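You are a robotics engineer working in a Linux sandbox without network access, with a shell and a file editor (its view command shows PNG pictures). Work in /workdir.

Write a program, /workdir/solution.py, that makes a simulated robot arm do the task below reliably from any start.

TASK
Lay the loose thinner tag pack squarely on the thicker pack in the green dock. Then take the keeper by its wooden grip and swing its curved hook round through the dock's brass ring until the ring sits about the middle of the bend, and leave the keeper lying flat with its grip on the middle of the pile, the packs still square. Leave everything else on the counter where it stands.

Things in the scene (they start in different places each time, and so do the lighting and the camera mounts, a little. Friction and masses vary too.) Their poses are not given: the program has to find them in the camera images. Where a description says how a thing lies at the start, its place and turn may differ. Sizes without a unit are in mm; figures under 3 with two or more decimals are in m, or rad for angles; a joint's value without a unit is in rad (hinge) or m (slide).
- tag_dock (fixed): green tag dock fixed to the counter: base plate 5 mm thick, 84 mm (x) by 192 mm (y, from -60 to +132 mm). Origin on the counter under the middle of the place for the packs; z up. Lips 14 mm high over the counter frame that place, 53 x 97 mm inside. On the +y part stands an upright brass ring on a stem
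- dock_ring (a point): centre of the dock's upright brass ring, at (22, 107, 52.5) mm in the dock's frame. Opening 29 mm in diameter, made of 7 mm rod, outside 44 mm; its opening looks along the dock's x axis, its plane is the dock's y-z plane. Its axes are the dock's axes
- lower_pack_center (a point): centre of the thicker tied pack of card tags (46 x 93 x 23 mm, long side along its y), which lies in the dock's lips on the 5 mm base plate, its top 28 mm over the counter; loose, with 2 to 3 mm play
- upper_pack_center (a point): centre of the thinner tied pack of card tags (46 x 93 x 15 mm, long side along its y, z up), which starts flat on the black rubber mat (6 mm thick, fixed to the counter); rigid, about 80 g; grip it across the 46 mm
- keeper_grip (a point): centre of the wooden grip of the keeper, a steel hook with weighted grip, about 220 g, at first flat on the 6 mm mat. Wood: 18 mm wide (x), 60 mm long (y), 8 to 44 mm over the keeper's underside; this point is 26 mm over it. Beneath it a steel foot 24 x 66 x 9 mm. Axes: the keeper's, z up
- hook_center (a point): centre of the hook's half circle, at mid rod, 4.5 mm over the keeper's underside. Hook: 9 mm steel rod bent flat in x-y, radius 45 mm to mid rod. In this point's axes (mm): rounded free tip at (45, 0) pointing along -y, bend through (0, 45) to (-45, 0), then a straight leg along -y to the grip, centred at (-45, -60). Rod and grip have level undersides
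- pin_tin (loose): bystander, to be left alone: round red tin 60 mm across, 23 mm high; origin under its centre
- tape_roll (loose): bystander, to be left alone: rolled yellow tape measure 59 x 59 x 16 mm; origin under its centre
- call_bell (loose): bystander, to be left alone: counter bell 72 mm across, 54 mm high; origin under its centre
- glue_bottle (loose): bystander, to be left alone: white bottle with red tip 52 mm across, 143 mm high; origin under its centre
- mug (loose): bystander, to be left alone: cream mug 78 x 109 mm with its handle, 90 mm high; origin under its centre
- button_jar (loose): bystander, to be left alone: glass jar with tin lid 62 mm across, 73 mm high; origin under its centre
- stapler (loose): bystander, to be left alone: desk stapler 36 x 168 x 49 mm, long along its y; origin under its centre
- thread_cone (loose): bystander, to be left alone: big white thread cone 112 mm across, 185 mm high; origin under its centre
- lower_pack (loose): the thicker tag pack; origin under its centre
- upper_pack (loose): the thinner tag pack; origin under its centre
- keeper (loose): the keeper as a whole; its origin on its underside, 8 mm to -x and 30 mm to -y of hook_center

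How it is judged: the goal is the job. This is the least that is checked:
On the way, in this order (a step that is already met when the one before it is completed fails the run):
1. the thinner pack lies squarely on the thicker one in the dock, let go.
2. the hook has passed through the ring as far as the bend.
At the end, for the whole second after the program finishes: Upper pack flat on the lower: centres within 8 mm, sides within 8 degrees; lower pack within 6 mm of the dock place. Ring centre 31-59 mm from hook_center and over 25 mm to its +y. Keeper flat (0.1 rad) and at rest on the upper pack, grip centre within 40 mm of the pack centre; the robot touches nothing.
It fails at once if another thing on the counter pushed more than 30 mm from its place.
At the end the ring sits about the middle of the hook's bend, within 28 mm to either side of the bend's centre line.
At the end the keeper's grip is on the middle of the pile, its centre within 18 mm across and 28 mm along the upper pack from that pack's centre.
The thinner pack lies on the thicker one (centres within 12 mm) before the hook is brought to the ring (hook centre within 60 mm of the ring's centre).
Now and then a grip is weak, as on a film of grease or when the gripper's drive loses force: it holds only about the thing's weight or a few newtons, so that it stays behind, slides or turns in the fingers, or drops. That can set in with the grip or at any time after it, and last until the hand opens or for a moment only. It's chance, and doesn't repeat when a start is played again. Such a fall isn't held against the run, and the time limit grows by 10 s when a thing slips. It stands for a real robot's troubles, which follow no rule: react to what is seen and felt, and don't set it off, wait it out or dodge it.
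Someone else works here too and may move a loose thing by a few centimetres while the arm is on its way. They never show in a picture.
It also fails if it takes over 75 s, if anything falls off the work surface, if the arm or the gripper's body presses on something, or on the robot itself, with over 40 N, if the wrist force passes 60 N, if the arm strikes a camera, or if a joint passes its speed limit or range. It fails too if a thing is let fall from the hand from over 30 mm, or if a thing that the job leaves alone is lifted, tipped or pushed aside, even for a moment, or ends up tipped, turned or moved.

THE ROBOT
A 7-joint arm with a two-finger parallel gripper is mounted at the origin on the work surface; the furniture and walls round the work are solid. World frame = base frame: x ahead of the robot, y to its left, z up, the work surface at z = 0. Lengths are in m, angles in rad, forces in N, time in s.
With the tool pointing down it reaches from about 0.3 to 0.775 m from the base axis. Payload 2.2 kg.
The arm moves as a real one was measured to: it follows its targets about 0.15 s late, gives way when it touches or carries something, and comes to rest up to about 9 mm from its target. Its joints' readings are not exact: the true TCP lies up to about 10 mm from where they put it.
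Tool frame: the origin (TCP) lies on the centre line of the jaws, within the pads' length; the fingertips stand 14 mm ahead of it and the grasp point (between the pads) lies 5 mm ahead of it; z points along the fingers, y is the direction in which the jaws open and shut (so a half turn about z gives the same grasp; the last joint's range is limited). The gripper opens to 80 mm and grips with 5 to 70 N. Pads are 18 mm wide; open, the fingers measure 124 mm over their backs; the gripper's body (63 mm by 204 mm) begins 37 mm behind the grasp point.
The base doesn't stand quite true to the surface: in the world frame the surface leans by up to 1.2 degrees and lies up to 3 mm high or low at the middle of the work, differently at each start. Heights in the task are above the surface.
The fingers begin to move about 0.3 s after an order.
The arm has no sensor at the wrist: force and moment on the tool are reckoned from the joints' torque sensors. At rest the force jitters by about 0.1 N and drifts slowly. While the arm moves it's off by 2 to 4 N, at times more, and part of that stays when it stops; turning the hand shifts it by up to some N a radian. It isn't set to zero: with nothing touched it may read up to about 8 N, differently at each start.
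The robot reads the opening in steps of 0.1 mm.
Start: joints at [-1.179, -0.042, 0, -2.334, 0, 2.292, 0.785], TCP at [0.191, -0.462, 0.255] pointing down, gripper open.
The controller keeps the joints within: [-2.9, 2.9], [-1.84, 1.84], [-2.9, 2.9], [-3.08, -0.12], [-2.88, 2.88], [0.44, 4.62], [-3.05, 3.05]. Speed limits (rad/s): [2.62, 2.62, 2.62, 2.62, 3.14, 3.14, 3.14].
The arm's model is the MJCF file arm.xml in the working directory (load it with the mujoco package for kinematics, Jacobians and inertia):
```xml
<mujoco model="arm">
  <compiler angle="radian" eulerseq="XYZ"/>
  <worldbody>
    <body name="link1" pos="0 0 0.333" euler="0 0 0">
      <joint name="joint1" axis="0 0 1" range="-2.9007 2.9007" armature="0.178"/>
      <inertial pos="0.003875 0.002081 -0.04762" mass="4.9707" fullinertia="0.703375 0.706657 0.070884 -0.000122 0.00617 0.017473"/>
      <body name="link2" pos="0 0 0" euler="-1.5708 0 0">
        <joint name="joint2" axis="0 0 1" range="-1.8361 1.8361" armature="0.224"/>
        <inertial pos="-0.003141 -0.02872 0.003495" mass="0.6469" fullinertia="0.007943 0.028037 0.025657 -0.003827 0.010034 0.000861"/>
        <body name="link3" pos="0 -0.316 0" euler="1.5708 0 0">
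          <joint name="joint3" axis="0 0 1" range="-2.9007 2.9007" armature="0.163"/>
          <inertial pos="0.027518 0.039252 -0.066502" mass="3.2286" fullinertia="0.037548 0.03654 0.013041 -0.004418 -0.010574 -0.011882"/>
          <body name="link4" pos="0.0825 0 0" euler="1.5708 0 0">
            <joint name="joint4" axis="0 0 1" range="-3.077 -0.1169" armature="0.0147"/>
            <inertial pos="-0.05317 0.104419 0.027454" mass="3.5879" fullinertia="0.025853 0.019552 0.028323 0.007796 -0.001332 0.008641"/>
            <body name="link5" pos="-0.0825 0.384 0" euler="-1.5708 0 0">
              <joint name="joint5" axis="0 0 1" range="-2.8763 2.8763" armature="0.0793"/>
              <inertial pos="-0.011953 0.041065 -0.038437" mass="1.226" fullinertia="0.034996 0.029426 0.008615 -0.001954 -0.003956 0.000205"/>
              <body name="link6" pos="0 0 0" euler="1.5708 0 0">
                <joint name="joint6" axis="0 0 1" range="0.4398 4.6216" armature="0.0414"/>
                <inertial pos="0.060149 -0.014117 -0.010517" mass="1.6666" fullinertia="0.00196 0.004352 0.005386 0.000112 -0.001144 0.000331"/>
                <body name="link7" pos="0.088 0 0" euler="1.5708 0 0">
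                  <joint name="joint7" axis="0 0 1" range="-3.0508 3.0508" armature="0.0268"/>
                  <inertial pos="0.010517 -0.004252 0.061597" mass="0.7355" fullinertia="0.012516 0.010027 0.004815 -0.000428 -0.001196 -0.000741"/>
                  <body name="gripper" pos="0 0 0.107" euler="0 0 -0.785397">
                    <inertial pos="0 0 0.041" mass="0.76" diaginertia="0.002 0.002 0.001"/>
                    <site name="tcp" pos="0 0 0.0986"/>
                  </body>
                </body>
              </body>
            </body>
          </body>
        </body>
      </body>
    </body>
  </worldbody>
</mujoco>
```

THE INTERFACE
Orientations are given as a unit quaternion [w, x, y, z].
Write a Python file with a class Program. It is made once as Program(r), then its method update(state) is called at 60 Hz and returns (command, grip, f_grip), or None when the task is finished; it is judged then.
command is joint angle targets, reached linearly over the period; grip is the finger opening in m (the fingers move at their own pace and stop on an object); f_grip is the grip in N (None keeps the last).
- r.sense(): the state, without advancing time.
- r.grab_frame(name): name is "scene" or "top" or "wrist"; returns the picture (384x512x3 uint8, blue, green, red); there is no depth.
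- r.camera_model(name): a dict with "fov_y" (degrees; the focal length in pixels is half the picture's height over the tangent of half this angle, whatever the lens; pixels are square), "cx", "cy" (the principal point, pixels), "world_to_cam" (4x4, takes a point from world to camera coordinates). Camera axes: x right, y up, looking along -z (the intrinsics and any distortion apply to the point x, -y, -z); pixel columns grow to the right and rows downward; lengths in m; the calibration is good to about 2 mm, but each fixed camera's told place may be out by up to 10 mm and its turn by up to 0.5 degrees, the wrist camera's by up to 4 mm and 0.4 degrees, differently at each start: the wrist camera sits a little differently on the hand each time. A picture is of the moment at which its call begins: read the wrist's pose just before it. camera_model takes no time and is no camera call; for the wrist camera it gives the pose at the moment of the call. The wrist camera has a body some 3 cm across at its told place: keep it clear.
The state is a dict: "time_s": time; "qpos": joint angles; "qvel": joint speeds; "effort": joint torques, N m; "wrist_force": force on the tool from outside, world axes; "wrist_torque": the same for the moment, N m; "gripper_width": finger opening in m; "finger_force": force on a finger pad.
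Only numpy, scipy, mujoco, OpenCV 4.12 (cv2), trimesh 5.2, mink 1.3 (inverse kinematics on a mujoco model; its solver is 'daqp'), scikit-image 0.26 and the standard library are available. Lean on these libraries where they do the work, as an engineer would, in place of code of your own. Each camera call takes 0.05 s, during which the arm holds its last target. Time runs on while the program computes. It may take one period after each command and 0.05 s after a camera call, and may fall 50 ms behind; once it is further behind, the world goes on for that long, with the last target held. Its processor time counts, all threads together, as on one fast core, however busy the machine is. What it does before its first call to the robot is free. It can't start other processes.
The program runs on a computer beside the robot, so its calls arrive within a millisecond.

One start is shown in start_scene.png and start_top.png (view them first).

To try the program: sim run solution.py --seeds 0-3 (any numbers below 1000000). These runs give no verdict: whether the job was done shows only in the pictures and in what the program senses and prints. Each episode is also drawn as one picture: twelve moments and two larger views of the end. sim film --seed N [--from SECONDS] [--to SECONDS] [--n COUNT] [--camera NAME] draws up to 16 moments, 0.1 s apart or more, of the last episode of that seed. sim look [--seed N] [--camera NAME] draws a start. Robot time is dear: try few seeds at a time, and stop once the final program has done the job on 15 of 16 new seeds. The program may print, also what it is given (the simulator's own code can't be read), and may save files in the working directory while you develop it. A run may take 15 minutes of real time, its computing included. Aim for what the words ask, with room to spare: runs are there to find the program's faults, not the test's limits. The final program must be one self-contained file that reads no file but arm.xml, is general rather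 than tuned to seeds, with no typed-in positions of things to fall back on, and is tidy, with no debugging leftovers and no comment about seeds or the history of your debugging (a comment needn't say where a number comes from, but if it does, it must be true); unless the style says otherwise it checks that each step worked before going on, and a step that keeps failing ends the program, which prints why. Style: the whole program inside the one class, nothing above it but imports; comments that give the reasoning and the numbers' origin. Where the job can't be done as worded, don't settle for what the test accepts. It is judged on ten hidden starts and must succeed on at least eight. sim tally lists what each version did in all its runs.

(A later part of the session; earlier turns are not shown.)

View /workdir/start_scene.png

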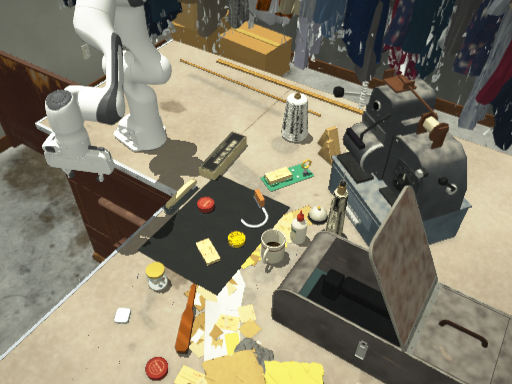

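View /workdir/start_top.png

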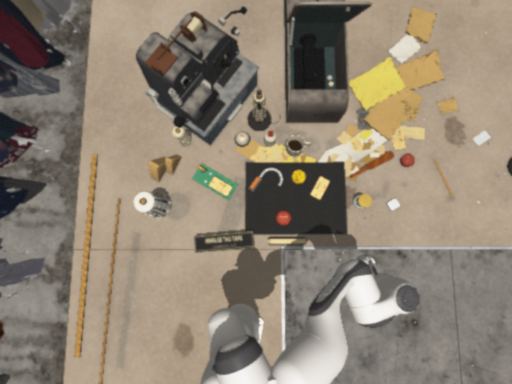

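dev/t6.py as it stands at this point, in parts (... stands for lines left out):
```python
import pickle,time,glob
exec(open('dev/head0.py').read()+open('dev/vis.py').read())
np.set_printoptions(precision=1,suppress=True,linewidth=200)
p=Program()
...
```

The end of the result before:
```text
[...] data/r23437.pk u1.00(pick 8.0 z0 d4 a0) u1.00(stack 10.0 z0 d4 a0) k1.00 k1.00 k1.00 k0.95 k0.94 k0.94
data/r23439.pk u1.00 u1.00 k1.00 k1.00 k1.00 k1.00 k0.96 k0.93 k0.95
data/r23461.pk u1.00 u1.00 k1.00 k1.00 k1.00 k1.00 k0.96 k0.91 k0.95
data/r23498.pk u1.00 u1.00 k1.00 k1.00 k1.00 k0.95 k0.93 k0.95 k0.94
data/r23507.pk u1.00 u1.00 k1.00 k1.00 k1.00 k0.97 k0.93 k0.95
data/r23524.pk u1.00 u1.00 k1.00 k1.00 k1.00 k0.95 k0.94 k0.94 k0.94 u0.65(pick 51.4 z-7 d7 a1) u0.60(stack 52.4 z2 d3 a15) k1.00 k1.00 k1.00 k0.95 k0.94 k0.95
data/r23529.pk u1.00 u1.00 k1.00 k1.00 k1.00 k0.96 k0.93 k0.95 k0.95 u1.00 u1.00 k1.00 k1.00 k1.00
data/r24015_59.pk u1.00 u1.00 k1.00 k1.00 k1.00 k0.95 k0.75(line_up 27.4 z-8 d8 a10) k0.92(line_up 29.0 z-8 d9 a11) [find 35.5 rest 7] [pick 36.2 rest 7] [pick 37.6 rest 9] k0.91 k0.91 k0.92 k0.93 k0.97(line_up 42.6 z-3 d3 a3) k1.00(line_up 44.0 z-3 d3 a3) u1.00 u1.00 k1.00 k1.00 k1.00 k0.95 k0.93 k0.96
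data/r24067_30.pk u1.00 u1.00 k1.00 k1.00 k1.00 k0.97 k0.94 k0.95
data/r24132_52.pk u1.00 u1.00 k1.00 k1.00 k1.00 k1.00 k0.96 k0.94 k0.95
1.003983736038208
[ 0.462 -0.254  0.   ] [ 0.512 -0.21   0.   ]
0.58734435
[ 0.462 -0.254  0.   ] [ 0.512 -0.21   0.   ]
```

```bash
cd /workdir; python - <<'E'
exec(open('dev/ed.py').read())
s=open('dev/head.py').read()
s=cut(s,'    def on_dock','    def clear_keeper_away','''    def keeper_on_dock(self):
        """Whether any of the keeper is over the dock's plate."""
        points = self.apply(inv(self.pose["dock"]) @ self.pose["keeper"], self.body_points("keeper"))
        return np.any(np.all(np.abs(points - self.PLATE_CENTRE)[:, :2] < self.PLATE_SIZE[:2] / 2 + 0.004, axis=1))

''')
s=s.replace('self.on_dock("keeper")','self.keeper_on_dock()')
s=rep(s,'    MAT, PLATE, PILE = 0.006, 0.005, 0.043\n','''    MAT, PILE = 0.006, 0.043   # heights of their tops
    PLATE_SIZE = np.array([0.084, 0.192, 0.005])
    PLATE_CENTRE = np.array([0.006, 0.036, 0.0025])   # x is not described; measured in wrist pictures
''')
s=rep(s,'self.frame((0, 0, self.PLATE))','self.frame((0, 0, self.PLATE_SIZE[2]))')
s=rep(s,'''        if self.plan_grasp("keeper", self.pose["keeper"]).gap < 0.006 and not self.keeper_on_dock():
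''','''        across, endwise = (self.plan_grasp("keeper", self.pose["keeper"], way).gap for way in (False, True))
        if across < min(0.006, endwise - 0.003) and not self.keeper_on_dock():
''')
s=rep(s,'raise self.GiveUp(f"there is no room for the hand','raise self.Trouble(f"there is no room for the hand')
s=rep(s,'        yield from self.line_up(along)\n','        yield from self.line_up(along, committed=along > self.STOPS[0])\n')
s=rep(s,'self.line_up(along, entering=False)','self.line_up(along, committed=True)')
s=rep(s,'def line_up(self, along, entering=True):','def line_up(self, along, committed):')
s=rep(s,'        committed = along > -0.005 or not entering\n','')
s=rep(s,'''            yield from self.watch(calm, guard)
            if until''','''            # Turning the hand shifts the force reading by some N a radian.
            yield from self.watch(calm, guard + min(3 * abs(self.target[3] - path[0, 3]), 10))
            if until''')
open('dev/head.py','w').write(s)
s=open('dev/vis.py').read()
s=rep(s,'(0.006, 0.036, 0.0025), (0.084, 0.192, 0.005))','self.PLATE_CENTRE, self.PLATE_SIZE)')
s=rep(s,'''        templates = {
''','''        plate = rect(*self.PLATE_SIZE[:2], *self.PLATE_CENTRE[:2])
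        templates = {
''')
s=rep(s,'''rect(0.084, 0.192, 0.006, 0.036) & ~pack, full),
                            layer(''','''plate & ~pack, full), layer(''')
open('dev/vis.py','w').write(s)
E
cat dev/head.py dev/vis.py > solution.py; wc -l solution.py; awk 'length>120{print FILENAME": "FNR}' solution.py; sed -n 1,470p solution.py
```

```bash
cd /workdir; sleep 1; sed -n '470,$p' solution.py
```

```text
1032 solution.py
solution.py: 408
solution.py: 567
from collections import deque
from itertools import product
from types import SimpleNamespace

import cv2
import mink
import mujoco
import numpy as np
from numpy.linalg import inv, norm
from scipy.ndimage import convolve1d, distance_transform_edt
from scipy.spatial.transform import Rotation


class Program:
    """Stacks the tag packs, then swings the keeper's hook through the dock's ring.

    The top camera only says roughly where things are. Every precise move rests on the wrist
    camera: it measures the thing in the hand and its goal from nearly the same hand pose, so the
    errors of the camera's mount and of the joint readings cancel.

    Poses are 4x4 matrices. A thing's frame is on its underside (the keeper's under its grip), with
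    the task's axes. The "hand" frame is the TCP's turned over: z up, x towards the wrist camera.
    The steps are generators that yield once per control period.
    """

    # Sizes from the task's description.
    PACKS = {"upper": (0.046, 0.093, 0.015), "lower": (0.046, 0.093, 0.023)}
    MAT, PILE = 0.006, 0.043   # heights of their tops
    PLATE_SIZE = np.array([0.084, 0.192, 0.005])
    PLATE_CENTRE = np.array([0.006, 0.036, 0.0025])   # x is not described; measured in wrist pictures
    RING = np.array([0.022, 0.107, 0.0525])
    GRIP = np.array([0.0, 0.0, 0.026])
    HOOK_CENTRE = np.array([0.045, 0.060, 0.0045])
    BEND = 0.045
    SPEED_LIMITS = np.array([2.62] * 4 + [3.14] * 3)
    MAT_SIZE = np.array([0.31, 0.44])   # measured in the top picture
    # Bystanders that can stand in the hand's way: the round mark they are found by (colour, radius
    # and height, judged from pictures), then their radius and height from the description.
    BYSTANDERS = {"mug": ("coffee", 0.027, 0.065, 0.039, 0.090), "glue": ("red", 0.010, 0.125, 0.026, 0.143),
                  "jar": ("brass", 0.029, 0.073, 0.031, 0.073), "tin": ("red", 0.030, 0.029, 0.030, 0.029),
                  "tape": ("brass", 0.029, 0.022, 0.030, 0.022)}

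    # The swing, in m along the rod from its tip: it starts with the tip clear of the ring and ends
    # at the middle of the bend. The hand stops to look at each of these.
    STOPS = (-0.022, 0.012, 0.042, np.pi / 2 * BEND)
    # The keeper's turn in the dock. Entering 10 degrees short of square costs under 1 mm of the
    # ring's 10 mm play and keeps the foot nearer the dock. The last turn lines up grip-to-bend
    # (45, 105) with pile-to-ring (22, 107), which leaves the grip 5 mm from the pile's centre.
    TURNS = (np.radians(80), np.arctan2(107, 22) - np.arctan2(105, 45))

    # The arm answers its targets like a delayed spring and damper, partly per joint and partly at
    # the flange, with dry friction. These are fitted to a recording of its motion.
    DELAY = 5             # control periods
    STIFFNESS = (np.array([39, 30, 50, 24, 35, 25, 10]), np.repeat([740, 15], 3))
    DAMPING = (np.array([5.6, 6.3, 6.1, 5.7, 3.4, 2.1, 1.1]), np.repeat([35, 2], 3))
    FRICTION = np.array([1.0, 1.5, 0.7, 0.7, 0.85, 0.9, 0.37])
    WEIGHTS = {"upper": 0.8, "keeper": 2.2}

    LOOK_HEIGHT = 0.175   # TCP height for looking and empty travel: the fingertips clear the bottle
    HOVER = 0.05          # the last look before a grasp is taken this far above it
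    GRIP_FORCE = 60.0     # both things are rigid, and the keeper's weight hangs off centre
    # Share of the outline on edges above which no other pose is tried; the packs' ragged
    # edges and plain shape make their share the less telling.
    GOOD_FIT = {"upper": 0.75, "keeper": 0.9}
    DT = 1 / 60
    CELL = 0.004          # grid of the coarse search, about one pixel of the top camera
    COLOURS = ("green", "card", "wood", "brass", "steel")
    TURN_OVER = np.diag([1.0, -1, -1, 1])

    class Trouble(Exception):
        """A step went wrong in a way that another try may mend."""

    class GiveUp(Exception):
        """The job cannot be done safely."""

    def __init__(self, r):
        self.r = r
        self.model = mujoco.MjModel.from_xml_path("arm.xml")
        # The last joint only turns the hand about the TCP, so it is solved freely and clipped afterwards.
        self.last_range = self.model.jnt_range[6] * 0.98
        self.model.jnt_range[6] *= 2
        self.solver, self.sensed = mink.Configuration(self.model), mink.Configuration(self.model)
        self.dynamics = mujoco.MjData(self.model)
        self.reach = mink.FrameTask("tcp", "site", position_cost=1.0, orientation_cost=1.0)
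        self.elbow = mink.PostureTask(self.model, cost=np.array([0, 0, 0.05, 0, 0, 0, 0]) + 1e-4)
        self.limits = [mink.ConfigurationLimit(self.model, min_distance_from_limits=0.06)]
        self.outlines, self.templates = self.build_outlines(), self.build_templates()

        self.pose = {}              # latest world pose of each thing
        self.lost = set()           # things that may lie anyhow, after a drop
        self.load = None            # what the hand holds: name, pose in the hand, width
        self.jaw_offset = 0.0       # where the camera sees the jaws' middle, along the hand's y
        self.stacked = False
        self.mat_height = None      # as measured under the first thing seen on it
        self.target = None          # the hand's commanded coordinates
        self.opening = 0.07
        self.trim, self.trimming = np.zeros(7), True
        self.qd, self.qdd = np.zeros(7), np.zeros(7)
        self.steps = self.job()

    def update(self, state):
        self.state = state
        try:
            next(self.steps)
        except StopIteration:
            return None
        except self.GiveUp as reason:
            self.say(f"giving up: {reason}")
            return None
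        self.force += 0.3 * (state["wrist_force"] - self.force)
        return self.command(), self.opening, self.GRIP_FORCE

    def say(self, text):
        print(f"{self.state['time_s']:5.1f} s  {text}")

    # ------------------------------------------------------------------ the job

    def job(self):
        self.q, self.target = np.array(self.state["qpos"]), self.coordinates(self.hand())
        self.recent = deque([self.q] * self.DELAY, maxlen=self.DELAY)
        self.force = np.array(self.state["wrist_force"])
        self.survey()
        for _ in range(7):
            try:
                if "lower" not in self.pose:
                    yield from self.measure_dock()
                if not self.stacked:
                    if self.keeper_on_dock():
                        yield from self.clear_keeper_away()
                    yield from self.stack()
                yield from self.hook_in()
                self.say("done")
                return
            except self.Trouble as trouble:
                self.say(f"trouble: {trouble}")
                yield from self.recover()
        raise self.GiveUp("too many steps went wrong")

    def survey(self):
        """Rough places of everything, from the top camera while the arm is still out of its view."""
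        self.top = self.snap("top")
        ahead = (0.55, 0.0)   # the middle of the arm's reach; the search covers all of it in front
        for name, template, floor in (("dock", "dock", 0.0), ("upper", "upper on mat", self.MAT),
                                      ("keeper", "keeper", self.MAT)):
            self.pose[name], match = self.search(self.top, template, ahead, 0.45, floor)
            if match < 0.3:
                raise self.GiveUp(f"the top camera does not show the {name}")
        self.among = (self.pose["upper"][:2, 3] + self.pose["keeper"][:2, 3]) / 2
        found = {name: self.search(self.top, name, self.among, 0.5, 0.0) for name in self.BYSTANDERS}
        self.bystanders = {name: T[:2, 3] for name, (T, match) in found.items() if match > 0.25}

    def measure_dock(self):
        rough = self.pose["dock"]
        yield from self.travel(self.upright(rough @ self.frame(yaw=np.pi / 2), self.LOOK_HEIGHT))
        view = yield from self.look()
        start, _ = self.search(view, "dock", rough[:3, 3], 0.06, 0.0)
        dock, quality = self.fit(view, "dock", start, (0.01, 0.01, 0.015, 0.1))
        lower, pack_quality = self.fit(view, "lower", dock @ self.frame((0, 0, self.PLATE_SIZE[2])),
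                                       (0.003, 0.001, 0.003, 0.04), spans=(6, 4, 3))
        if min(quality, pack_quality) < 0.5:
            raise self.Trouble("the wrist camera does not show the dock with its pack")
        # The dock is fixed, so the cameras' disagreement about it is the top camera's error.
        rough, _ = self.fit(self.top, "dock", rough, (0.005, 0.0005, 0.001, 0.1), spans=(2, 2))
        self.top_error = (dock - rough)[:2, 3]
        for place in [*self.bystanders.values(), self.pose["upper"][:2, 3], self.pose["keeper"][:2, 3]]:
            place += self.top_error
        self.pose.update(dock=dock, lower=lower)

    def stack(self):
        yield from self.find("upper")
        yield from self.pick("upper")
        # Of the pack's two ways round, take the one with the hand as it was when it measured the dock.
        goal = self.pose["lower"] @ self.frame((0, 0, self.PACKS["lower"][2]))
        if np.cos(self.heading(self.hand_for(goal)) - self.heading(self.pose["dock"]) - np.pi / 2) < 0:
            goal = goal @ self.frame(yaw=np.pi)
        yield from self.carry(goal)
        view = yield from self.look()
        self.check_load(view, lenient=True)
        on_lower = inv(self.pose["lower"]) @ goal
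        self.refresh_dock(view)
        yield from self.put_down(self.pose["lower"] @ on_lower)
        yield from self.inspect_pile(0.0045)

    def inspect_pile(self, tolerance):
        # With the camera over the pile, the upper pack's top hides the lower one and is the outline.
        yield from self.travel(self.upright(self.pose["dock"] @ self.frame((-0.017, -0.05, 0), np.pi / 2), 0.135))
        self.check_pile((yield from self.look()), tolerance)

    def check_pile(self, view, tolerance):
        """The task allows 8 mm and 8 degrees; `tolerance` is a tighter figure, in m, for both."""
        self.refresh_dock(view)
        upper, self.stacked = self.locate(view, "upper"), False
        if upper is None:
            self.lost.add("upper")
            raise self.Trouble("the upper pack is not on the pile")
        offset = inv(self.pose["lower"]) @ upper
        apart, turn = norm(offset[:2, 3]), abs(self.wrap(self.heading(offset), np.pi))
        report = f"packs {1000 * apart:.1f} mm and {np.degrees(turn):.1f} deg apart"
        if apart > tolerance or np.degrees(turn) > 1000 * tolerance or self.tilt(offset) > 0.1:
            raise self.Trouble(report)
        self.stacked = True
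        self.say(report)

    def hook_in(self):
        yield from self.find("keeper")
        across, endwise = (self.plan_grasp("keeper", self.pose["keeper"], way).gap for way in (False, True))
        if across < min(0.006, endwise - 0.003) and not self.keeper_on_dock():
            self.say("no room for the hand beside the keeper: moving it by the grip's ends first")
            yield from self.pick("keeper", endwise=True)
            yield from self.set_aside()
            yield from self.find("keeper")
        yield from self.pick("keeper")
        along = self.threaded()
        if along is None:
            along = self.STOPS[0]
            yield from self.carry(self.swing_pose(along))
            view = yield from self.look()
            self.check_load(view)
            self.check_pile(view, 0.0065)
            yield from self.move(self.hand_for(self.swing_pose(along)), speed=0.1, guard=10)
        yield from self.swing(along, [s for s in self.STOPS[1:-1] if s > along + 0.008] + [self.STOPS[-1]])
        yield from self.put_down(self.swing_pose(self.STOPS[-1], self.PILE))
        yield from self.inspect_result()

    def swing_pose(self, along, height=0.0495):
        """The keeper's pose with the rod's point `along` in the ring.

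        The usual height puts the rod 1.5 mm over the ring's centre and the foot 6.5 mm over the pile.
        """
        T = self.frame(yaw=np.interp(along, (0.0, self.STOPS[-1]), self.TURNS))
        T[:3, 3] = *(self.RING - self.apply(T, self.hook_point(along)))[:2], height
        return self.pose["dock"] @ T

    def swing(self, along, stops):
        """Slide the rod through the ring from stop to stop, in or out, lining it up anew at each."""
        yield from self.line_up(along, committed=along > self.STOPS[0])
        for stop in stops:
            path = [self.hand_for(self.swing_pose(a)) for a in np.linspace(along, stop, 12)[1:]]
            yield from self.move(*path, speed=0.06, spin=0.6, guard=12)
            along = stop
            yield from self.line_up(along, committed=True)

    def line_up(self, along, committed):
        """Look at keeper and dock, and centre the rod's point `along` on the ring."""
        for second_look in (False, True):
            view, held = (yield from self.look()), self.load.held
            # Once the ring and the pile can bear the keeper, going on is safer than a fresh grip.
            self.check_load(view, lenient=committed)
            self.refresh_dock(view)
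            if second_look and self.stacked:
                self.check_pile(view, 0.007)
            if along > 0.005 and self.threaded() is None:
                raise self.Trouble("the hook is not in the ring")
            foot = self.apply(inv(self.pose["dock"]) @ self.pose["keeper"], self.body_points("keeper")[:6])
            sunk = foot[:, 2].min() < self.PILE + 0.001
            if along > 0 and not sunk:
                self.load.held = held   # a hook that only droops onto the ring would droop again if lifted
            yield from self.move(self.hand_for(self.swing_pose(along)), speed=0.04, spin=0.4, guard=12)
            if not sunk:
                break
            self.say("the keeper had sunk to the pile and was lifted again")
        if not committed:
            yield from self.settle(0.0015)

    def threaded(self):
        """How far along the rod the ring sits, or None if the rod is not through it."""
        along = np.arange(-0.02, 0.16, 0.001)
        rod = self.apply(inv(self.pose["dock"]) @ self.pose["keeper"], self.hook_point(along))
        gap = norm(rod - self.RING, axis=1)
        # A rod inside the ring is at most 10 mm from its centre, one outside at least 26 mm.
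        return along[gap.argmin()] if gap.min() < 0.017 and along[gap.argmin()] > -0.003 else None

    def inspect_result(self):
        yield from self.inspect_pile(0.007)
        yield from self.travel(self.upright(self.pose["dock"] @ self.frame((0, 0.01, 0), np.pi / 2), 0.16))
        view = yield from self.look()
        self.refresh_dock(view)
        keeper = self.locate(view, "keeper")
        if keeper is None:
            self.lost.add("keeper")
            raise self.Trouble("the keeper is not to be seen on the pile")
        ring = self.apply(inv(keeper) @ self.pose["dock"], self.RING) - self.HOOK_CENTRE
        grip = self.apply(inv(self.pose["upper"]) @ keeper, self.GRIP)
        lean = self.tilt(inv(self.pose["dock"]) @ keeper)
        self.say(f"ring at {np.round(1000 * ring, 1)} mm from the hook's centre, grip at "
                 f"{np.round(1000 * grip[:2], 1)} mm on the pile, keeper leans {lean:.3f} rad")
        # About two thirds of what the task allows.
        if self.threaded() is None or abs(ring[0]) > 0.018 or np.any(np.abs(grip[:2]) > (0.012, 0.018)) or lean > 0.07:
            raise self.Trouble("the keeper does not lie as it should")

    def keeper_on_dock(self):
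        """Whether any of the keeper is over the dock's plate."""
        points = self.apply(inv(self.pose["dock"]) @ self.pose["keeper"], self.body_points("keeper"))
        return np.any(np.all(np.abs(points - self.PLATE_CENTRE)[:, :2] < self.PLATE_SIZE[:2] / 2 + 0.004, axis=1))

    def clear_keeper_away(self):
        yield from self.find("keeper")
        yield from self.pick("keeper")
        yield from self.set_aside()

    def recover(self):
        """Get back to an empty, open hand above everything."""
        for _ in range(3):
            try:
                if self.load and self.load.fresh:
                    yield from self.put_down(self.load.origin)
                elif self.load:
                    yield from self.set_aside()
                self.opening = max(self.opening, min(self.state["gripper_width"] + 0.02, 0.08))
                yield from self.wait(0.5)
                yield from self.rise(min(self.target[2] + 0.03, self.LOOK_HEIGHT), speed=0.07, guard=15)
                yield from self.rise(self.LOOK_HEIGHT)
                return
            except self.Trouble as trouble:
                self.say(f"trouble while recovering: {trouble}")
        raise self.GiveUp("the hand cannot be freed")

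    # ------------------------------------------------------------------ handling

    def find(self, name):
        """Bring the wrist camera over a thing and measure its pose."""
        for attempt in range(3):
            T = self.pose[name]
            if name in self.lost:
                # The hand keeps its turn, and looks from higher up with each try.
                hand = self.upright(self.hand(), 0.22 + 0.07 * attempt)
                hand[:2, 3] = T[:2, 3] + 0.025 * attempt * hand[:2, 0]
            else:
                hand = self.upright(self.plan_grasp(name, T).hand, self.LOOK_HEIGHT)
            yield from self.travel(hand)
            view = yield from self.look()
            if self.locate(view, name, 0.08 + 0.06 * (attempt + (name in self.lost))) is not None:
                for other in {"tin", "tape"} & set(self.bystanders):
                    seen, match = self.search(view, other, self.bystanders[other], 0.05, self.pose["dock"][2, 3])
                    if match > 0.75:
                        self.bystanders[other] = seen[:2, 3]
                return
            self.lost.add(name)
        raise self.GiveUp(f"the {name} is nowhere to be seen")

    def pick(self, name, endwise=False):
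        # Someone may move the thing meanwhile, so go on only once two looks agree.
        for _ in range(4):
            before = self.pose[name]
            grasp = self.plan_grasp(name, before, endwise)
            if grasp.gap < -0.006:
                raise self.Trouble(f"there is no room for the hand at the {name}")
            self.opening = grasp.opening
            hover = grasp.hand @ self.frame((0, 0, self.HOVER))
            if abs(self.coordinates(hover)[3] - self.target[3]) > 0.35 or norm((hover - self.hand())[:2, 3]) > 0.03:
                yield from self.travel(self.upright(hover, max(self.LOOK_HEIGHT, hover[2, 3])))
            yield from self.move(hover, speed=0.2, guard=15)
            now = self.locate((yield from self.look()), name)
            if now is None:
                raise self.Trouble(f"the {name} is no longer under the hand")
            if norm((now - before)[:3, 3]) < 0.008 and abs(self.wrap(self.heading(now) - self.heading(before))) < 0.08:
                break
        else:
            raise self.Trouble(f"the {name} does not keep still")
        hand = now @ inv(before) @ grasp.hand
        yield from self.move(hand @ self.frame((0, 0, 0.03)), speed=0.1, guard=10)
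        yield from self.settle(0.002)
        try:
            yield from self.move(hand, speed=0.06, guard=8)
            yield from self.settle(0.0015, guard=8)
        except self.Trouble:
            # Fingertips that meet the surface a little early are deep enough; others stand on something.
            if norm((self.hand() - hand)[:3, 3]) > 0.006:
                raise
        seen = self.locate((yield from self.look()), name, 0.0)
        if seen is None or norm((seen - now)[:3, 3]) > 0.008:
            raise self.Trouble(f"the {name} is not between the fingers")

        self.opening, self.trimming = 0.0, False
        for tick in range(90):
            yield
            if tick > 24 and self.state["finger_force"] > 0.4 * self.GRIP_FORCE:
                break
        yield from self.wait(0.1)
        self.trimming = True
        width = self.state["gripper_width"]
        if abs(width - grasp.width) > 0.004 or self.state["finger_force"] < 0.3 * self.GRIP_FORCE:
            self.opening = grasp.opening
            raise self.Trouble(f"bad grip on the {name}: {1000 * width:.1f} mm, {self.state['finger_force']:.0f} N")
        self.load = SimpleNamespace(name=name, held=inv(self.hand()) @ seen, width=width,
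                                    opening=grasp.opening, origin=seen, fresh=True)
        self.load.held[1, 3] -= self.apply(self.load.held, grasp.point)[1] - self.jaw_offset
        self.load.gripped = self.load.held
        self.lost.discard(name)
        # A short lift shows whether the grip holds while a fall is still harmless.
        in_ring = name == "keeper" and self.threaded() is not None
        yield from self.rise(self.target[2] + (0.004 if in_ring else 0.02), speed=0.07, guard=12)
        self.check_load((yield from self.look()))
        if self.state["finger_force"] < 0.5 * self.GRIP_FORCE:
            raise self.Trouble(f"the grip on the {name} has weakened to {self.state['finger_force']:.0f} N")
        self.load.fresh = False
        self.jaw_offset = np.clip(self.apply(self.load.held, grasp.point)[1], -0.005, 0.005)

    def check_load(self, view, lenient=False):
        """Measure the held thing's pose in the hand anew; too much slip calls for a fresh grip."""
        load, hand = self.load, self.hand()
        ignore = self.clutter(view, load.name)
        best, quality = self.fit(view, load.name, hand @ load.held, (0.004, 0.002, 0.02, 0.03), ignore,
                                 (10, 6, 4, 3), least=0.12)
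        if quality < self.GOOD_FIT[load.name]:
            # Between flat pads a thing can only slide down and turn about the jaws' axis; or it never left.
            guesses = [hand @ self.frame((0, 0, -0.005 - sag), pitch=pitch) @ self.frame((0, 0, 0.005)) @ load.gripped
                       for pitch, sag in product(np.radians([0, 6, 12, 20, 28, 36, 45, -8, -16, -25]), (0.0, 0.007, 0.014))]
            if load.fresh:
                guesses.append(load.origin)
            # The camera tells a turn from a slide only faintly, so a slip must fit clearly better.
            needed = quality + 0.07
            for guess in guesses:
                T, q = self.fit(view, load.name, guess, (0.005, 0.004, 0.06, 0.02), ignore, least=0.12)
                if q > needed and (inv(hand) @ T @ inv(load.gripped))[2, 3] < 0.003:
                    best, quality, needed = T, q, q
        if quality < 0.4:
            raise self.Trouble(f"the {load.name} is not seen in the hand")
        load.held, self.pose[load.name] = inv(hand) @ best, best
        slip = load.held @ inv(load.gripped)
        if self.tilt(slip) > (0.7 if lenient else 0.1) or norm(slip[:3, 3]) > (0.03 if lenient else 0.007):
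            raise self.Trouble(f"the {load.name} slid {1000 * norm(slip[:3, 3]):.0f} mm "
                               f"and turned {np.degrees(self.tilt(slip)):.0f} deg in the fingers")

    def hand_for(self, thing_pose):
        return thing_pose @ inv(self.load.held)

    def carry(self, goal):
        """Bring the load over its goal, as low as is safe: the lower, the gentler a fall."""
        hand = self.hand_for(goal)
        ends = np.array([self.target, self.coordinates(hand)])
        points = np.r_[self.hand_points(self.load.width), self.apply(self.load.held, self.body_points(self.load.name))]
        obstacles = self.obstacles(self.load.name, self.pose["dock"][2, 3])
        # 70 mm clears the bell and the stapler, which are not looked for; the keeper gets 25 mm more,
        # since its hook droops if the grip weakens.
        lowest = (0.095 if self.load.name == "keeper" else 0.07) - self.load.held[2, 3] + self.pose["dock"][2, 3]
        for height in lowest + np.arange(0, 0.12, 0.015):
            ends[:, 2] = height
            swept = np.vstack([self.apply(self.frame(c[:3], *c[3:]), points) for c in np.linspace(*ends, 24)])
            if self.clearances(swept, obstacles).min() > 0.02:
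                break
        # Near the ring the load could catch on it, so it rises slowly enough for the guard to act.
        at_ring = self.load.name == "keeper" and self.keeper_on_dock()
        yield from self.rise(height, *((0.06, 10) if at_ring else ()))
        hand[2, 3] = height
        yield from self.move(hand, speed=0.35, spin=2.2)

    def put_down(self, goal, doubt=0.006):
        """Lower the load until it is felt to rest at `goal`, whose height is good to `doubt`, and let go."""
        hand = self.hand_for(goal)
        try:
            yield from self.move(self.raised(hand, doubt), speed=0.08, guard=8)
            yield from self.settle(0.001, guard=8)
            # A weak grip slides instead of pushing; then the move's end, well past the goal, stops it.
            touch, self.trimming = self.force[2] + 3.5, False
            yield from self.move(self.raised(hand, -0.008 - doubt), speed=0.018, until=lambda: self.force[2] > touch)
        except self.Trouble:
            # A load that has slipped meets its support early; from so low it may still be let go.
            if not self.load or self.hand()[2, 3] > hand[2, 3] + 0.022:
                raise
        finally:
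            self.trimming = True
        # Take most of the push off, so that the hand does not spring when it lets go.
        self.target = self.coordinates(self.frame((*self.target[:2], self.hand()[2, 3] - 0.001), *self.target[3:]))
        self.solver.update(self.q)
        self.q, self.trimming = self.solve(self.target), False
        self.pose[self.load.name] = self.hand() @ self.load.held
        self.opening, self.load = self.load.opening, None
        yield from self.wait(0.6)
        self.trimming = True
```

```text
        self.trimming = True
        yield from self.rise(self.target[2] + 0.04, speed=0.12)

    def set_aside(self):
        """Lay the load on a free place on the mat, first swinging the hook out of the ring if it is in."""
        name = self.load.name
        self.pose[name] = self.hand() @ self.load.held
        along = self.threaded() if name == "keeper" else None
        if along is not None:
            yield from self.swing(along, [s for s in self.STOPS[::-1] if s < along - 0.008])
        goal = self.free_place(name)
        if norm((goal - self.pose[name])[:2, 3]) > 0.015 or abs(self.wrap(
                self.heading(goal) - self.heading(self.pose[name]))) > 0.1:
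            yield from self.carry(goal)
        yield from self.put_down(goal, doubt=0.012)

    # ------------------------------------------------------------------ room for the hand

    def hand_points(self, opening):
        """Points on the undersides of the fingers, the body and the camera, in the hand's frame."""
        # From the description: fingers 22 mm thick at most (their tips look thinner), body 63 x 204 mm.
        side = opening / 2
        fingers = [(x, s * y, z) for x in (-0.01, 0.01) for s in (-1, 1)
                   for y, z in ((side, -0.014), (side + 0.014, -0.014), (side + 0.022, 0.005))]
        body = product(np.linspace(-0.0315, 0.0315, 4), np.linspace(-0.102, 0.102, 11), (0.032, 0.07))
        camera = product((0.055, 0.075, 0.095), (-0.037, -0.017, 0.003), (0.06,))
        return np.array([*fingers, *body, *camera])

    def body_points(self, name):
        """Points round a loose thing's underside, in its own frame."""
        if name == "upper":
            return np.array(list(product((-0.023, 0, 0.023), np.linspace(-0.0465, 0.0465, 5), (0.0,))))
        foot = list(product((-0.012, 0.012), (-0.033, 0, 0.033), (0.0,)))
        return np.r_[foot, self.hook_point(np.linspace(0, 0.16, 12)) - (0, 0, 0.0045)]

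    def obstacles(self, but, floor):
        """All that the hand and its load must avoid, as upright cylinders: x, y, radius, top, certainty."""
        rows = [(*place, self.BYSTANDERS[name][3], floor + self.BYSTANDERS[name][4], 1.0)
                for name, place in self.bystanders.items()]
        if "mug" in self.bystanders:   # its handle may point anywhere within 70 mm
            rows.append((*self.bystanders["mug"], 0.07, floor + 0.08, 0.2))
        tops = [("dock", self.RING + (0, y, 0.022), 0.009) for y in (-0.014, 0, 0.014)]
        tops += [("dock", (0, y, 0.028), 0.026) for y in (-0.025, 0, 0.025)]
        tops += [("upper", (0, y, 0.015), 0.026) for y in (-0.025, 0, 0.025)]
        tops += [("keeper", (0, y, 0.044), 0.012) for y in (-0.021, 0, 0.021)]
        tops += [("keeper", point + (0, 0, 0.0045), 0.007) for point in self.hook_point(np.linspace(0, 0.16, 12))]
        for name, point, radius in tops:
            if name != but:
                x, y, z = self.apply(self.pose[name], point)
                rows.append((x, y, radius, z, 0.5))
        return np.array(rows)

    @staticmethod
    def clearances(points, obstacles):
        beside = norm(points[:, None, :2] - obstacles[:, :2], axis=2) - obstacles[:, 2]
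        return np.maximum(beside, points[:, None, 2] - obstacles[:, 3]).min(0)

    def plan_grasp(self, name, T, endwise=False):
        """The grasp nearest the ideal one that leaves the hand room; `gap` is its room to the bystanders."""
        quarter = np.pi / 2
        if name == "upper":
            # Fingertips 4.5 mm over the underside; off centre or leaning only for want of room.
            width, height, ideal = 0.046, 0.0135, 0.0
            options = product(np.arange(-3, 4) * 0.009, (quarter, -quarter), (0.0, -0.35), (0.068, 0.058))
        elif endwise:
            width, height, ideal = 0.060, 0.027, 0.0
            options = product((0.0,), (0.0, np.pi), (0.0,), (0.08,))
        else:
            # Camera over the hook, and the pads near the hook's end of the wood, towards the centre of mass.
            width, height, ideal = 0.018, 0.025, 0.016
            options = product(ideal - np.arange(5) * 0.008, (quarter,), (0.0,), (0.044, 0.034))
        obstacles = self.obstacles(name, min(T[2, 3] - self.MAT, self.pose["dock"][2, 3] + 0.01))
        grasps = []
        for along, yaw, lean, opening in options:
            point = np.array([0.0, along, height - 0.008 * lean])
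            hand = T @ self.frame(point, yaw, lean) @ self.frame((0, -self.jaw_offset, 0.005))
            gaps = self.clearances(self.apply(hand, self.hand_points(opening)), obstacles)
            crowding = (obstacles[:, 4] * np.maximum(0.016 - gaps, 0) / 0.005) ** 2
            yaw = self.coordinates(hand)[3]
            turning = abs(yaw - self.target[3]) + abs(yaw - self.heading(self.pose["dock"]) - quarter)
            cost = crowding.sum() + abs(along - ideal) / 0.02 + 4 * abs(lean) - 50 * opening + 0.15 * turning
            grasps.append(SimpleNamespace(hand=hand, point=point, opening=opening, width=width, cost=cost,
                                          gap=gaps[obstacles[:, 4] == 1].min(initial=1.0)))
        return min(grasps, key=lambda grasp: grasp.cost)

    def free_place(self, name):
        """The nearest pose on the mat that is clear of everything, with room to grip the thing again."""
        mat, _ = self.search(self.top, "mat", self.among, 0.25, self.MAT)
        to_mat = inv(self.frame((*self.top_error, 0)) @ mat)
        now, body = self.pose[name], self.body_points(name)
        floor = self.mat_height - self.MAT
        obstacles = self.obstacles(name, floor)
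        hand = self.apply(inv(self.load.held), self.hand_points(self.load.opening))
        steps = np.arange(-20, 21) * 0.02
        moves = sorted(product(steps, steps, np.arange(-4, 5) * 0.4), key=lambda m: np.hypot(*m[:2]) + 0.06 * abs(m[2]))
        for dx, dy, turn in moves:
            c, s = np.cos(self.heading(now) + turn), np.sin(self.heading(now) + turn)
            T = np.array([[c, -s, 0, now[0, 3] + dx], [s, c, 0, now[1, 3] + dy], [0, 0, 1, self.mat_height], [0, 0, 0, 1]])
            footprint = self.apply(T, body)
            if (np.all(np.abs(self.apply(to_mat, footprint)[:, :2]) < self.MAT_SIZE / 2 - 0.02)
                    and self.clearances(footprint, obstacles).min() > 0.015
                    and self.clearances(self.apply(T, hand), obstacles).min() > 0.005
                    and abs(self.last_joint(self.coordinates(self.hand_for(T)))) < np.radians(165)
                    and self.plan_grasp(name, T).gap > 0.014):
                return T
        raise self.GiveUp(f"there is no free place for the {name}")

    # ------------------------------------------------------------------ motion

    def hand(self, q=None):
        self.sensed.update(np.array(self.state["qpos"] if q is None else q))
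        return self.sensed.get_transform_frame_to_world("tcp", "site").as_matrix() @ self.TURN_OVER

    def upright(self, T, height):
        return self.frame((*T[:2, 3], height), self.heading(T))

    def raised(self, T, lift):
        return self.frame((0, 0, lift)) @ T

    @staticmethod
    def last_joint(c):
        """The last joint's angle at hand coordinates c, with the elbow upright (from the arm's model)."""
        return np.pi / 4 + np.arctan2(c[1], c[0]) - c[3]

    def coordinates(self, T, near=None):
        """A hand pose as x, y, z, yaw, pitch, roll; the yaw is unwound to suit the last joint's range."""
        c = np.r_[T[:3, 3], Rotation.from_matrix(T[:3, :3]).as_euler("ZYX")]
        if near is None:
            near = self.target[3] if self.target is not None else c[3]
            c[3] = near + self.wrap(c[3] - near)
            if abs(self.last_joint(c)) > np.radians(184):
                c[3] += 2 * np.pi * np.sign(self.last_joint(c))
        else:
            c[3] = near + self.wrap(c[3] - near)
        return c

    def solve(self, c):
        # With the hand down at the counter, swinging the elbow (joint 3) turns the wrist by nearly
        # as much, which closes the gap in the last joint's range.
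        last = self.last_joint(c)
        posture = self.solver.q.copy()
        posture[2] = -np.sign(last) * max(abs(last) - np.radians(150), 0.0)
        self.elbow.set_target(posture)
        self.reach.set_target(mink.SE3.from_matrix(self.frame(c[:3], *c[3:]) @ self.TURN_OVER))
        for _ in range(2):
            step = mink.solve_ik(self.solver, [self.reach, self.elbow], 1.0, "daqp", 1e-5, limits=self.limits)
            self.solver.integrate_inplace(step, 1.0)
        return np.r_[self.solver.q[:6], np.clip(self.solver.q[6], *self.last_range)]

    def command(self):
        """The joint targets that make the arm follow self.q, only late by its delay."""
        model, data = self.model, self.dynamics
        data.qpos[:] = self.q
        mujoco.mj_forward(model, data)
        J, torque = np.zeros((6, 7)), np.zeros(7)
        mujoco.mj_jac(model, data, J[:3], J[3:], data.body("gripper").xpos, model.body("gripper").id)
        K, D = (np.diag(joints) + J.T * flange @ J for joints, flange in (self.STIFFNESS, self.DAMPING))
        mujoco.mj_mulM(model, data, torque, self.qdd)
        error = self.recent[0] - self.state["qpos"] if self.trimming else np.zeros(7)
        self.recent.append(self.q)
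        # Most of the friction is pushed against, along the motion or else towards the target;
        # what the model lacks is integrated away while the arm is slow.
        torque += D @ self.qd + self.FRICTION * (0.9 * np.tanh(self.qd / 0.01)
                                                 + 0.5 * np.tanh(error / 0.003) * (np.abs(self.qd) < 0.005))
        if self.load:
            torque += J[2] * self.WEIGHTS[self.load.name]
        if np.abs(self.qd).max() < 0.8:
            self.trim = np.clip(self.trim + 0.04 * np.clip(error, -0.01, 0.01), -0.03, 0.03)
        self.qd, self.qdd = np.zeros(7), np.zeros(7)
        return self.q + self.trim + np.linalg.solve(K, torque)

    def watch(self, calm, guard):
        """Raise on a lost load, or on a force `guard` N away from `calm`, after stopping the arm."""
        dropped = self.load and self.state["gripper_width"] < self.load.width - 0.004
        if dropped:
            name = self.load.name
            self.pose[name] = self.hand() @ self.load.held
            self.lost.add(name)
            self.opening, self.load = self.load.opening, None
            reason = f"the {name} slipped out of the fingers"
        elif norm(self.force - calm) > guard:
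            reason = f"the hand met {norm(self.force - calm):.0f} N"
        else:
            return
        # Stop where the arm is, allowing it the way it makes during its delay.
        self.q = self.state["qpos"] + self.state["qvel"] * (self.DELAY * self.DT if dropped else 0.0)
        self.solver.update(self.q)
        self.target = self.coordinates(self.hand(self.q), self.target[3])
        trimming, self.trimming = self.trimming, False
        yield from self.wait(0.3)
        self.trimming = trimming
        raise self.Trouble(reason)

    def move(self, *hands, speed=0.45, spin=2.2, guard=25, until=None):
        """Go straight through the given hand poses with one smooth start and stop, or till `until()`."""
        corners = [self.target]
        for T in hands:
            corners.append(self.coordinates(T, corners[-1][3] if len(hands) > 1 else None))
        path = [self.target]
        for a, b in zip(corners, corners[1:]):
            path += list(np.linspace(a, b, 2 + int(max(norm((b - a)[:3]) / 0.012, norm((b - a)[3:]) / 0.08)))[1:])
        path = np.array(path)
        self.solver.update(self.q)
        joints = np.array([self.q] + [self.solve(c) for c in path[1:]])
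        if norm(self.hand(joints[-1])[:3, 3] - path[-1, :3]) > 0.003:
            raise self.Trouble("the place is out of reach")
        # Time the path at even speed, then smooth it with a window long enough to keep the
        # acceleration under about 1.6 m/s^2 and 8 rad/s^2.
        length, turn = (norm(np.diff(part, axis=0), axis=1) for part in (path[:, :3], path[:, 3:]))
        rates = (np.abs(np.diff(joints, axis=0)) / (0.72 * self.SPEED_LIMITS)).max(1)
        clock = np.r_[0, np.cumsum(np.max([length / speed, turn / spin, rates], axis=0) + 1e-9)]
        push = max(length.sum() / 0.8, turn.sum() / 4)
        half = int(max(0.3, min(push / clock[-1], 1.4 * np.sqrt(push))) / self.DT / 2)
        times = np.arange(-half, clock[-1] / self.DT + half + 1) * self.DT
        window = np.hanning(2 * half + 1)
        qs, targets = (convolve1d(np.array([np.interp(times, clock, column) for column in rows.T]).T,
                                  window / window.sum(), axis=0, mode="nearest") for rows in (joints, path))
        qds = np.gradient(qs, self.DT, axis=0)
        calm = self.force.copy()
        for self.q, self.qd, self.qdd, self.target in zip(qs, qds, np.gradient(qds, self.DT, axis=0), targets):
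            yield
            # Turning the hand shifts the force reading by some N a radian.
            yield from self.watch(calm, guard + min(3 * abs(self.target[3] - path[0, 3]), 10))
            if until and until():
                return

    def rise(self, height, speed=0.25, guard=20):
        if height > self.target[2] + 0.001:
            yield from self.move(self.frame((*self.target[:2], height), *self.target[3:]), speed=speed, guard=guard)

    def travel(self, hand):
        yield from self.rise(min(hand[2, 3], self.LOOK_HEIGHT))
        yield from self.move(hand)

    def wait(self, seconds):
        for _ in range(int(seconds / self.DT)):
            yield

    def settle(self, tolerance, guard=20):
        """Wait, a second at most, until the hand is still and within `tolerance` of its target."""
        calm = self.force.copy()
        for _ in range(60):
            error = norm(self.hand()[:3, 3] - self.target[:3])
            if error < tolerance and np.abs(self.state["qvel"]).max() < 0.06:
                return
            yield
            yield from self.watch(calm, guard)

    # ------------------------------------------------------------------ looking

    def look(self):
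        """A wrist picture from rest, with the hand's own parts marked as hidden."""
        yield from self.settle(0.02)
        self.state = self.r.sense()
        view, hand = self.snap("wrist"), self.hand()
        # The boxes are 4 mm oversize, the most that the camera's place may be out by.
        for side in (-1, 1):
            finger = self.frame((0, side * (self.state["gripper_width"] / 2 + 0.012), -0.018))
            view.hidden += self.box_mask(view, hand @ finger, (0.028, 0.032, 0.05))
        view.hidden += self.box_mask(view, hand @ self.frame((0, 0, 0.032)), (0.071, 0.2, 0.01))
        view.hidden = np.minimum(view.hidden, 1)
        return view

    def snap(self, name):
        camera = self.r.camera_model(name)
        return self.make_view(self.r.grab_frame(name), camera)

    def clutter(self, view, name):
< truncated lines 269-314 >
...      starts.append(self.search(view, template, last[:3, 3], radius, floor, ignore)[0])
                fits.append(self.fit_at_rest(view, name, starts[-1], ignore))
                if fits[-1][1] > 0.9:
                    break
            if max(quality for _, quality in fits) < (0.6 if name == "upper" and self.stacked else 0.9):
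                for start, (pitch, roll) in product(starts, ((0, 0), (0.35, 0), (-0.35, 0), (0, 0.3), (0, -0.3))):
                    T, quality = self.fit(view, name, start @ self.frame(pitch=pitch, roll=roll),
                                          (0.02, 0.02, 0.25, 0.2), ignore, (24, 20, 16, 12, 8, 5, 3, 3))
                    if self.tilt(T) < 0.8 and -0.012 < T[2, 3] - counter < 0.07:
                        # More freedom always fits a little better.
                        fits.append((T, quality - (0.12 if name == "upper" else 0.05)))
        T, quality = max(fits, key=lambda fit: fit[1])
        if quality < 0.55:
            return None
        if name == "upper" and T[:2, 0] @ last[:2, 0] < 0:
            T = T @ self.frame(yaw=np.pi)
        if self.mat_height is None:
            self.mat_height = T[2, 3]
        self.pose[name] = T
        return T

    # ------------------------------------------------------------------ geometry

    @staticmethod
    def frame(xyz=(0, 0, 0), yaw=0.0, pitch=0.0, roll=0.0):
        T = np.eye(4)
        T[:3, :3] = Rotation.from_euler("ZYX", [yaw, pitch, roll]).as_matrix()
        T[:3, 3] = xyz
        return T

    @staticmethod
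    def apply(T, points):
        return np.asarray(points) @ T[:3, :3].T + T[:3, 3]

    @staticmethod
    def heading(T):
        return np.arctan2(T[1, 0], T[0, 0])

    @staticmethod
    def tilt(T):
        return np.arccos(np.clip(T[2, 2], -1, 1))

    @staticmethod
    def wrap(angle, period=2 * np.pi):
        return (angle + period / 2) % period - period / 2

    def hook_point(self, along):
        """Mid-rod points in the keeper's frame, `along` m from the tip (negative: ahead of it)."""
        along = np.asarray(along, float)
        angle = np.clip(along / self.BEND, 0, np.pi)
        straight = np.abs(along - angle * self.BEND)
        return self.HOOK_CENTRE + np.stack(
            [self.BEND * np.cos(angle), self.BEND * np.sin(angle) - straight, 0 * angle], -1)

    # ------------------------------------------------------------------ models of the things
    # An outline model is a table with one row per edge point: position, tangent, radius of the
    # edge's rounding, the normals of the two faces that meet there (zero on a rod), and colour.

    def box_edges(self, colour, centre, size, rounding=0.0):
        half, rows = np.array(size) / 2 - rounding, []
        for t, a, b in np.eye(3)[[[0, 1, 2], [1, 2, 0], [2, 0, 1]]]:
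            reach = half @ t - 0.002
            for s in np.linspace(-reach, reach, max(int(reach / 0.0015), 0)):
                for n1, n2 in product((a, -a), (b, -b)):
                    rows.append(np.r_[centre + s * t + half * (n1 + n2), t, rounding, n1, n2,
                                      self.COLOURS.index(colour)])
        return np.array(rows)

    def rod_edges(self, colour, points, radius, outward):
        tangent = np.gradient(points, axis=0)
        tangent /= norm(tangent, axis=1, keepdims=True)
        ones = np.ones(len(points))
        return np.c_[points, tangent, radius * ones, outward, outward, self.COLOURS.index(colour) * ones]

    def build_outlines(self):
        turn = np.linspace(0, 2 * np.pi, 48)
        ring = self.RING + 0.018 * np.c_[0 * turn, np.cos(turn), np.sin(turn)]
        hook = self.hook_point(np.arange(0.004, np.pi * self.BEND + 0.022, 0.003))
        fan = np.array([(np.sin(a), -np.cos(a), 0) for a in np.linspace(-0.8, 0.8, 7)])   # round the tip
        outlines = {name: self.box_edges("card", (0, 0, size[2] / 2), size)
                    for name, size in self.PACKS.items()}
        outlines["dock"] = np.r_[self.box_edges("green", self.PLATE_CENTRE, self.PLATE_SIZE),
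                                 self.rod_edges("brass", ring, 0.0035, ring - self.RING)]
        outlines["keeper"] = np.r_[self.box_edges("wood", self.GRIP, (0.018, 0.060, 0.036), 0.003),
                                   self.rod_edges("steel", hook, 0.0045, 0 * hook),
                                   self.rod_edges("steel", self.hook_point(0.0) + 0.001 * fan, 0.0035, fan)]
        return outlines

    def build_templates(self):
        """Plan views for the coarse search: per thing, its turns and layers (colour, height, kernels)."""
        y, x = np.mgrid[-80:81, -80:81] * self.CELL

        def rect(w, h, cx=0.0, cy=0.0):
            return (np.abs(x - cx) < w / 2) & (np.abs(y - cy) < h / 2)

        def disc(radius):
            return np.hypot(x, y) < radius

        def layer(colour, height, shape, turns, inner=1.0, outer=-1.0):
            # Mean of the colour within the shape less its mean in a band round it: 1 is a perfect match.
            gap = distance_transform_edt(~shape) * self.CELL
            band = (gap > 0.005) & (gap < 0.015)
            kernel = np.float32(inner * shape / shape.sum() + outer * band / band.sum())
            n = int(np.hypot(x, y)[gap < 0.015].max() / self.CELL) + 1
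            kernel = kernel[80 - n:81 + n, 80 - n:81 + n]
            return colour, height, [cv2.warpAffine(kernel, cv2.getRotationMatrix2D((n, n), -np.degrees(t), 1),
                                                   kernel.shape) for t in turns]

        full, half, none = np.radians(np.arange(0, 360, 8)), np.radians(np.arange(0, 180, 7.5)), [0.0]
        line = self.hook_point(np.arange(0, np.pi * self.BEND + 0.025, 0.002))
        hook = np.hypot(x[..., None] - line[:, 0], y[..., None] - line[:, 1]).min(-1) < 0.0045
        pack = rect(0.046, 0.093)
        card = layer("card", 0.015, pack, half)
        plate = rect(*self.PLATE_SIZE[:2], *self.PLATE_CENTRE[:2])
        templates = {
            "dock": (full, [layer("green", 0.005, plate & ~pack, full), layer("card", 0.028, pack, full)]),
            "mat": (half, [layer("dark", 0.0, rect(*self.MAT_SIZE), half, 1.0, -0.3)]),
            "upper": (half, [card]),
            "upper on mat": (half, [card, layer("dark", 0.0, pack, half, -1.0, 1.0)]),
            "keeper": (full, [layer("wood", 0.040, rect(0.020, 0.060), full), layer("steel", 0.005, hook, full)])}
        for name, (colour, mark_radius, mark_height, _, _) in self.BYSTANDERS.items():
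            templates[name] = (none, [layer(colour, mark_height, disc(mark_radius), none)])
        # Marks of like colour are told apart by what surrounds them.
        for name, colour, radius in (("tape", "dark", 0.03), ("tin", "dark", 0.03),
                                     ("jar", "pale", 0.045), ("glue", "pale", 0.011)):
            height = self.BYSTANDERS[name][2]
            templates[name][1].append(layer(colour, height, disc(radius), none, 0.0, 1.0))
        return templates

    # ------------------------------------------------------------------ vision

    def classify(self, image):
        """Soft colour classes from log ratios of the channels, which shadows hardly change."""
        def ramp(value, zero, one):
            return np.clip((value - zero) / np.float32(one - zero), 0, 1)

        b, g, r = cv2.split(np.log(image + 5))
        rg, gb, light = r - g, g - b, np.maximum(image[..., 1], image[..., 2])
        green, lit = ramp(rg, -0.1, -0.3), ramp(light, 35, 65)
        solid = lit * (1 - green)
        # Over the black mat the exposure rises until lit card burns to white and lit wood to yellow.
        burnt_red, burnt_green = ramp(image[..., 2], 244, 252), ramp(image[..., 1], 244, 252)
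        # Glare tints the mat round a bright pack, so card is also weighted by its brightness.
        card = solid * ramp(gb - rg, 0.04, 0.13) * ramp(gb, 0.54, 0.42) * ramp(g, np.log(40), np.log(220))
        wood = solid * ramp(rg + gb / 2, 0.27, 0.47) * ramp(gb, 0.18, 0.3)
        return {"green": green,
                "card": np.maximum(card, burnt_red * burnt_green * ramp(gb, 0.4, 0.3)),
                "wood": np.maximum(wood, burnt_red * ramp(gb, 0.25, 0.33)) * ramp(gb, 0.72, 0.56),
                "brass": solid * ramp(gb, 0.33, 0.48),
                "steel": ramp(rg + gb, 0.14, 0.01) * ramp(rg, -0.14, -0.07) * ramp(g, np.log(42), np.log(180)),
                "red": lit * ramp(rg - gb, 0.12, 0.4),
                "dark": ramp(light, 120, 75),
                "pale": ramp(light, 75, 120) * ramp(rg + gb, 0.5, 0.3),
                "coffee": ramp(light, 120, 75) * ramp(rg, 0.06, 0.18)}

    def make_view(self, picture, camera):
        image = cv2.GaussianBlur(np.float32(picture), (3, 3), 0.6)
        focal = image.shape[0] / 2 / np.tan(np.radians(camera["fov_y"]) / 2)
        K = np.array([[focal, 0, camera["cx"]], [0, focal, camera["cy"]], [0, 0, 1]])
        to_camera = self.TURN_OVER @ np.array(camera["world_to_cam"])
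        return SimpleNamespace(image=image, colours=self.classify(image), P=K @ to_camera[:3],
                               eye=inv(to_camera)[:3, 3], hidden=np.zeros(image.shape[:2], np.float32))

    @staticmethod
    def project(view, points):
        h = points @ view.P[:, :3].T + view.P[:, 3]
        return h[:, :2] / h[:, 2:]

    def box_mask(self, view, T, size):
        """Pixels covered by a box that stands on the origin of T."""
        corners = self.apply(T, np.array(list(product((-0.5, 0.5), (-0.5, 0.5), (0, 1)))) * size)
        mask = np.zeros_like(view.hidden)
        if np.all(corners @ view.P[2, :3] + view.P[2, 3] > 0.02):   # else it is beside or behind the camera
            cv2.fillConvexPoly(mask, cv2.convexHull(np.int32(np.round(self.project(view, corners)))), 1.0)
        return mask

    def search(self, view, name, centre, radius, floor, ignore=0.0):
        """Best flat pose of a thing within `radius` of `centre`, and its match (0 to 1)."""
        turns, layers = self.templates[name]
        n = int(radius / self.CELL) + max(len(kernels[0]) for _, _, kernels in layers) // 2
        corner = np.asarray(centre[:2]) - n * self.CELL
        y, x = np.mgrid[:2 * n + 1, :2 * n + 1] * self.CELL + corner[::-1, None, None]
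        match = np.zeros((len(turns),) + x.shape, np.float32)
        for colour, height, kernels in layers:
            to_world = [[self.CELL, 0, corner[0]], [0, self.CELL, corner[1]], [0, 0, floor + height], [0, 0, 1]]
            plan = cv2.warpPerspective(view.colours[colour] * (1 - 0.6 * ignore), view.P @ to_world, x.shape,
                                       flags=cv2.INTER_LINEAR | cv2.WARP_INVERSE_MAP)
            match += [cv2.filter2D(plan, -1, k, borderType=cv2.BORDER_CONSTANT) for k in kernels]
        match *= np.hypot(x - centre[0], y - centre[1]) < radius
        turn, i, j = np.unravel_index(match.argmax(), match.shape)
        return self.frame((x[i, j], y[i, j], floor), turns[turn]), match.max() / len(layers)

    def outline(self, view, name, T):
        """The thing's silhouette at pose T: world points, outward normals, colours."""
        table = self.outlines[name]
        normal = np.cross(table[:, 3:6], table[:, :3] - self.apply(inv(T), view.eye))
        normal /= norm(normal, axis=1, keepdims=True)
        table, normal = np.r_[table, table], np.r_[normal, -normal]
        keep = ((normal * table[:, 7:10]).sum(1) >= 0) & ((normal * table[:, 10:13]).sum(1) >= 0)
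        table, normal = table[keep], normal[keep]
        return self.apply(T, table[:, :3] + table[:, 6:7] * normal), normal @ T[:3, :3].T, table[:, 13]

    def fit(self, view, name, guess, slack, ignore=0.0, spans=(16, 12, 8, 5, 3, 3), least=0.3):
        """Pull a thing's outline onto the picture's edges (robust Gauss-Newton, all six freedoms).

        slack = (m in plan, m in height, rad of tilt, rad of turn) says how far the guess is trusted.
        Returns the pose and the share of the visible outline that lies on an edge; at least the
        share `least` of the whole outline counts as visible.
        """
        prior = np.diag(1.0 / np.array(slack)[[0, 0, 1, 2, 2, 3]] ** 2)
        hidden = np.maximum(view.hidden, np.float32(ignore))
        T = guess.copy()
        for span in spans:
            points, normals, colours = self.outline(view, name, T)
            pixels = self.project(view, points)
            across = (self.project(view, points + 1e-4 * normals) - pixels) / 1e-4
            depth = points @ view.P[2, :3] + view.P[2, 3]
            # A silhouette's normal is square to the line of sight, so only motion along it counts.
            gain = norm(across, axis=1)
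            steps = np.arange(-span - 3, span + 4)
            ruler = np.float32(pixels[:, None] + steps[:, None] * (across / gain[:, None])[:, None])
            colour = cv2.remap(view.image, ruler, None, cv2.INTER_LINEAR)
            member = np.zeros(ruler.shape[:2], np.float32)
            for c in np.unique(colours):
                member[colours == c] = cv2.remap(view.colours[self.COLOURS[int(c)]], ruler[colours == c], None,
                                                 cv2.INTER_LINEAR)
            blind = cv2.remap(hidden, ruler, None, cv2.INTER_NEAREST, borderValue=1.0)
            seen = (blind[:, span + 3] == 0) & (depth > 0)
            # The class says which edge is the thing's; colour and class gradients say exactly where it is.
            step = (member[:, :-6] + member[:, 1:-5] - member[:, 5:-1] - member[:, 6:]) / 2
            gradient = (norm(colour[:, 4:-2] - colour[:, 2:-4], axis=2)
                        + 80 * np.maximum(member[:, 2:-4] - member[:, 4:-2], 0))
            response = (np.maximum(step, 0) * np.sqrt(gradient) * (1 - blind[:, 3:-3])
                        * np.exp(-0.5 * (steps[3:-3] / span) ** 2))
            rows, best = np.arange(len(points)), response.argmax(1)
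            near = np.clip(best[:, None] + [-1, 0, 1], 0, 2 * span)
            mass = gradient[rows[:, None], near] ** 2 + 1e-6
            offset = (mass * (near - span)).sum(1) / mass.sum(1)
            found = seen & (step[rows, best] > 0.2)
            J = gain[:, None] * np.c_[normals, np.cross(points - T[:3, 3], normals)]
            drift = np.r_[T[:3, 3] - guess[:3, 3], Rotation.from_matrix(T[:3, :3] @ guess[:3, :3].T).as_rotvec()]
            delta = np.zeros(6)
            for scale in (span, span / 2, span / 3):
                # Neighbouring points err alike, so each counts as if good to 2 pixels only.
                weight = found / (1 + ((offset - J @ delta) / scale) ** 2) ** 2 / 2.0 ** 2
                delta = np.linalg.solve(J.T * weight @ J + prior, J.T * weight @ offset - prior @ drift)
            T[:3, 3] += delta[:3]
            T[:3, :3] = Rotation.from_rotvec(delta[3:]).as_matrix() @ T[:3, :3]
        on_edge = found & (np.abs(offset - J @ delta) < np.maximum(1.8, 0.001 * gain))
        return T, on_edge.sum() / max(seen.sum(), least * len(seen))
```

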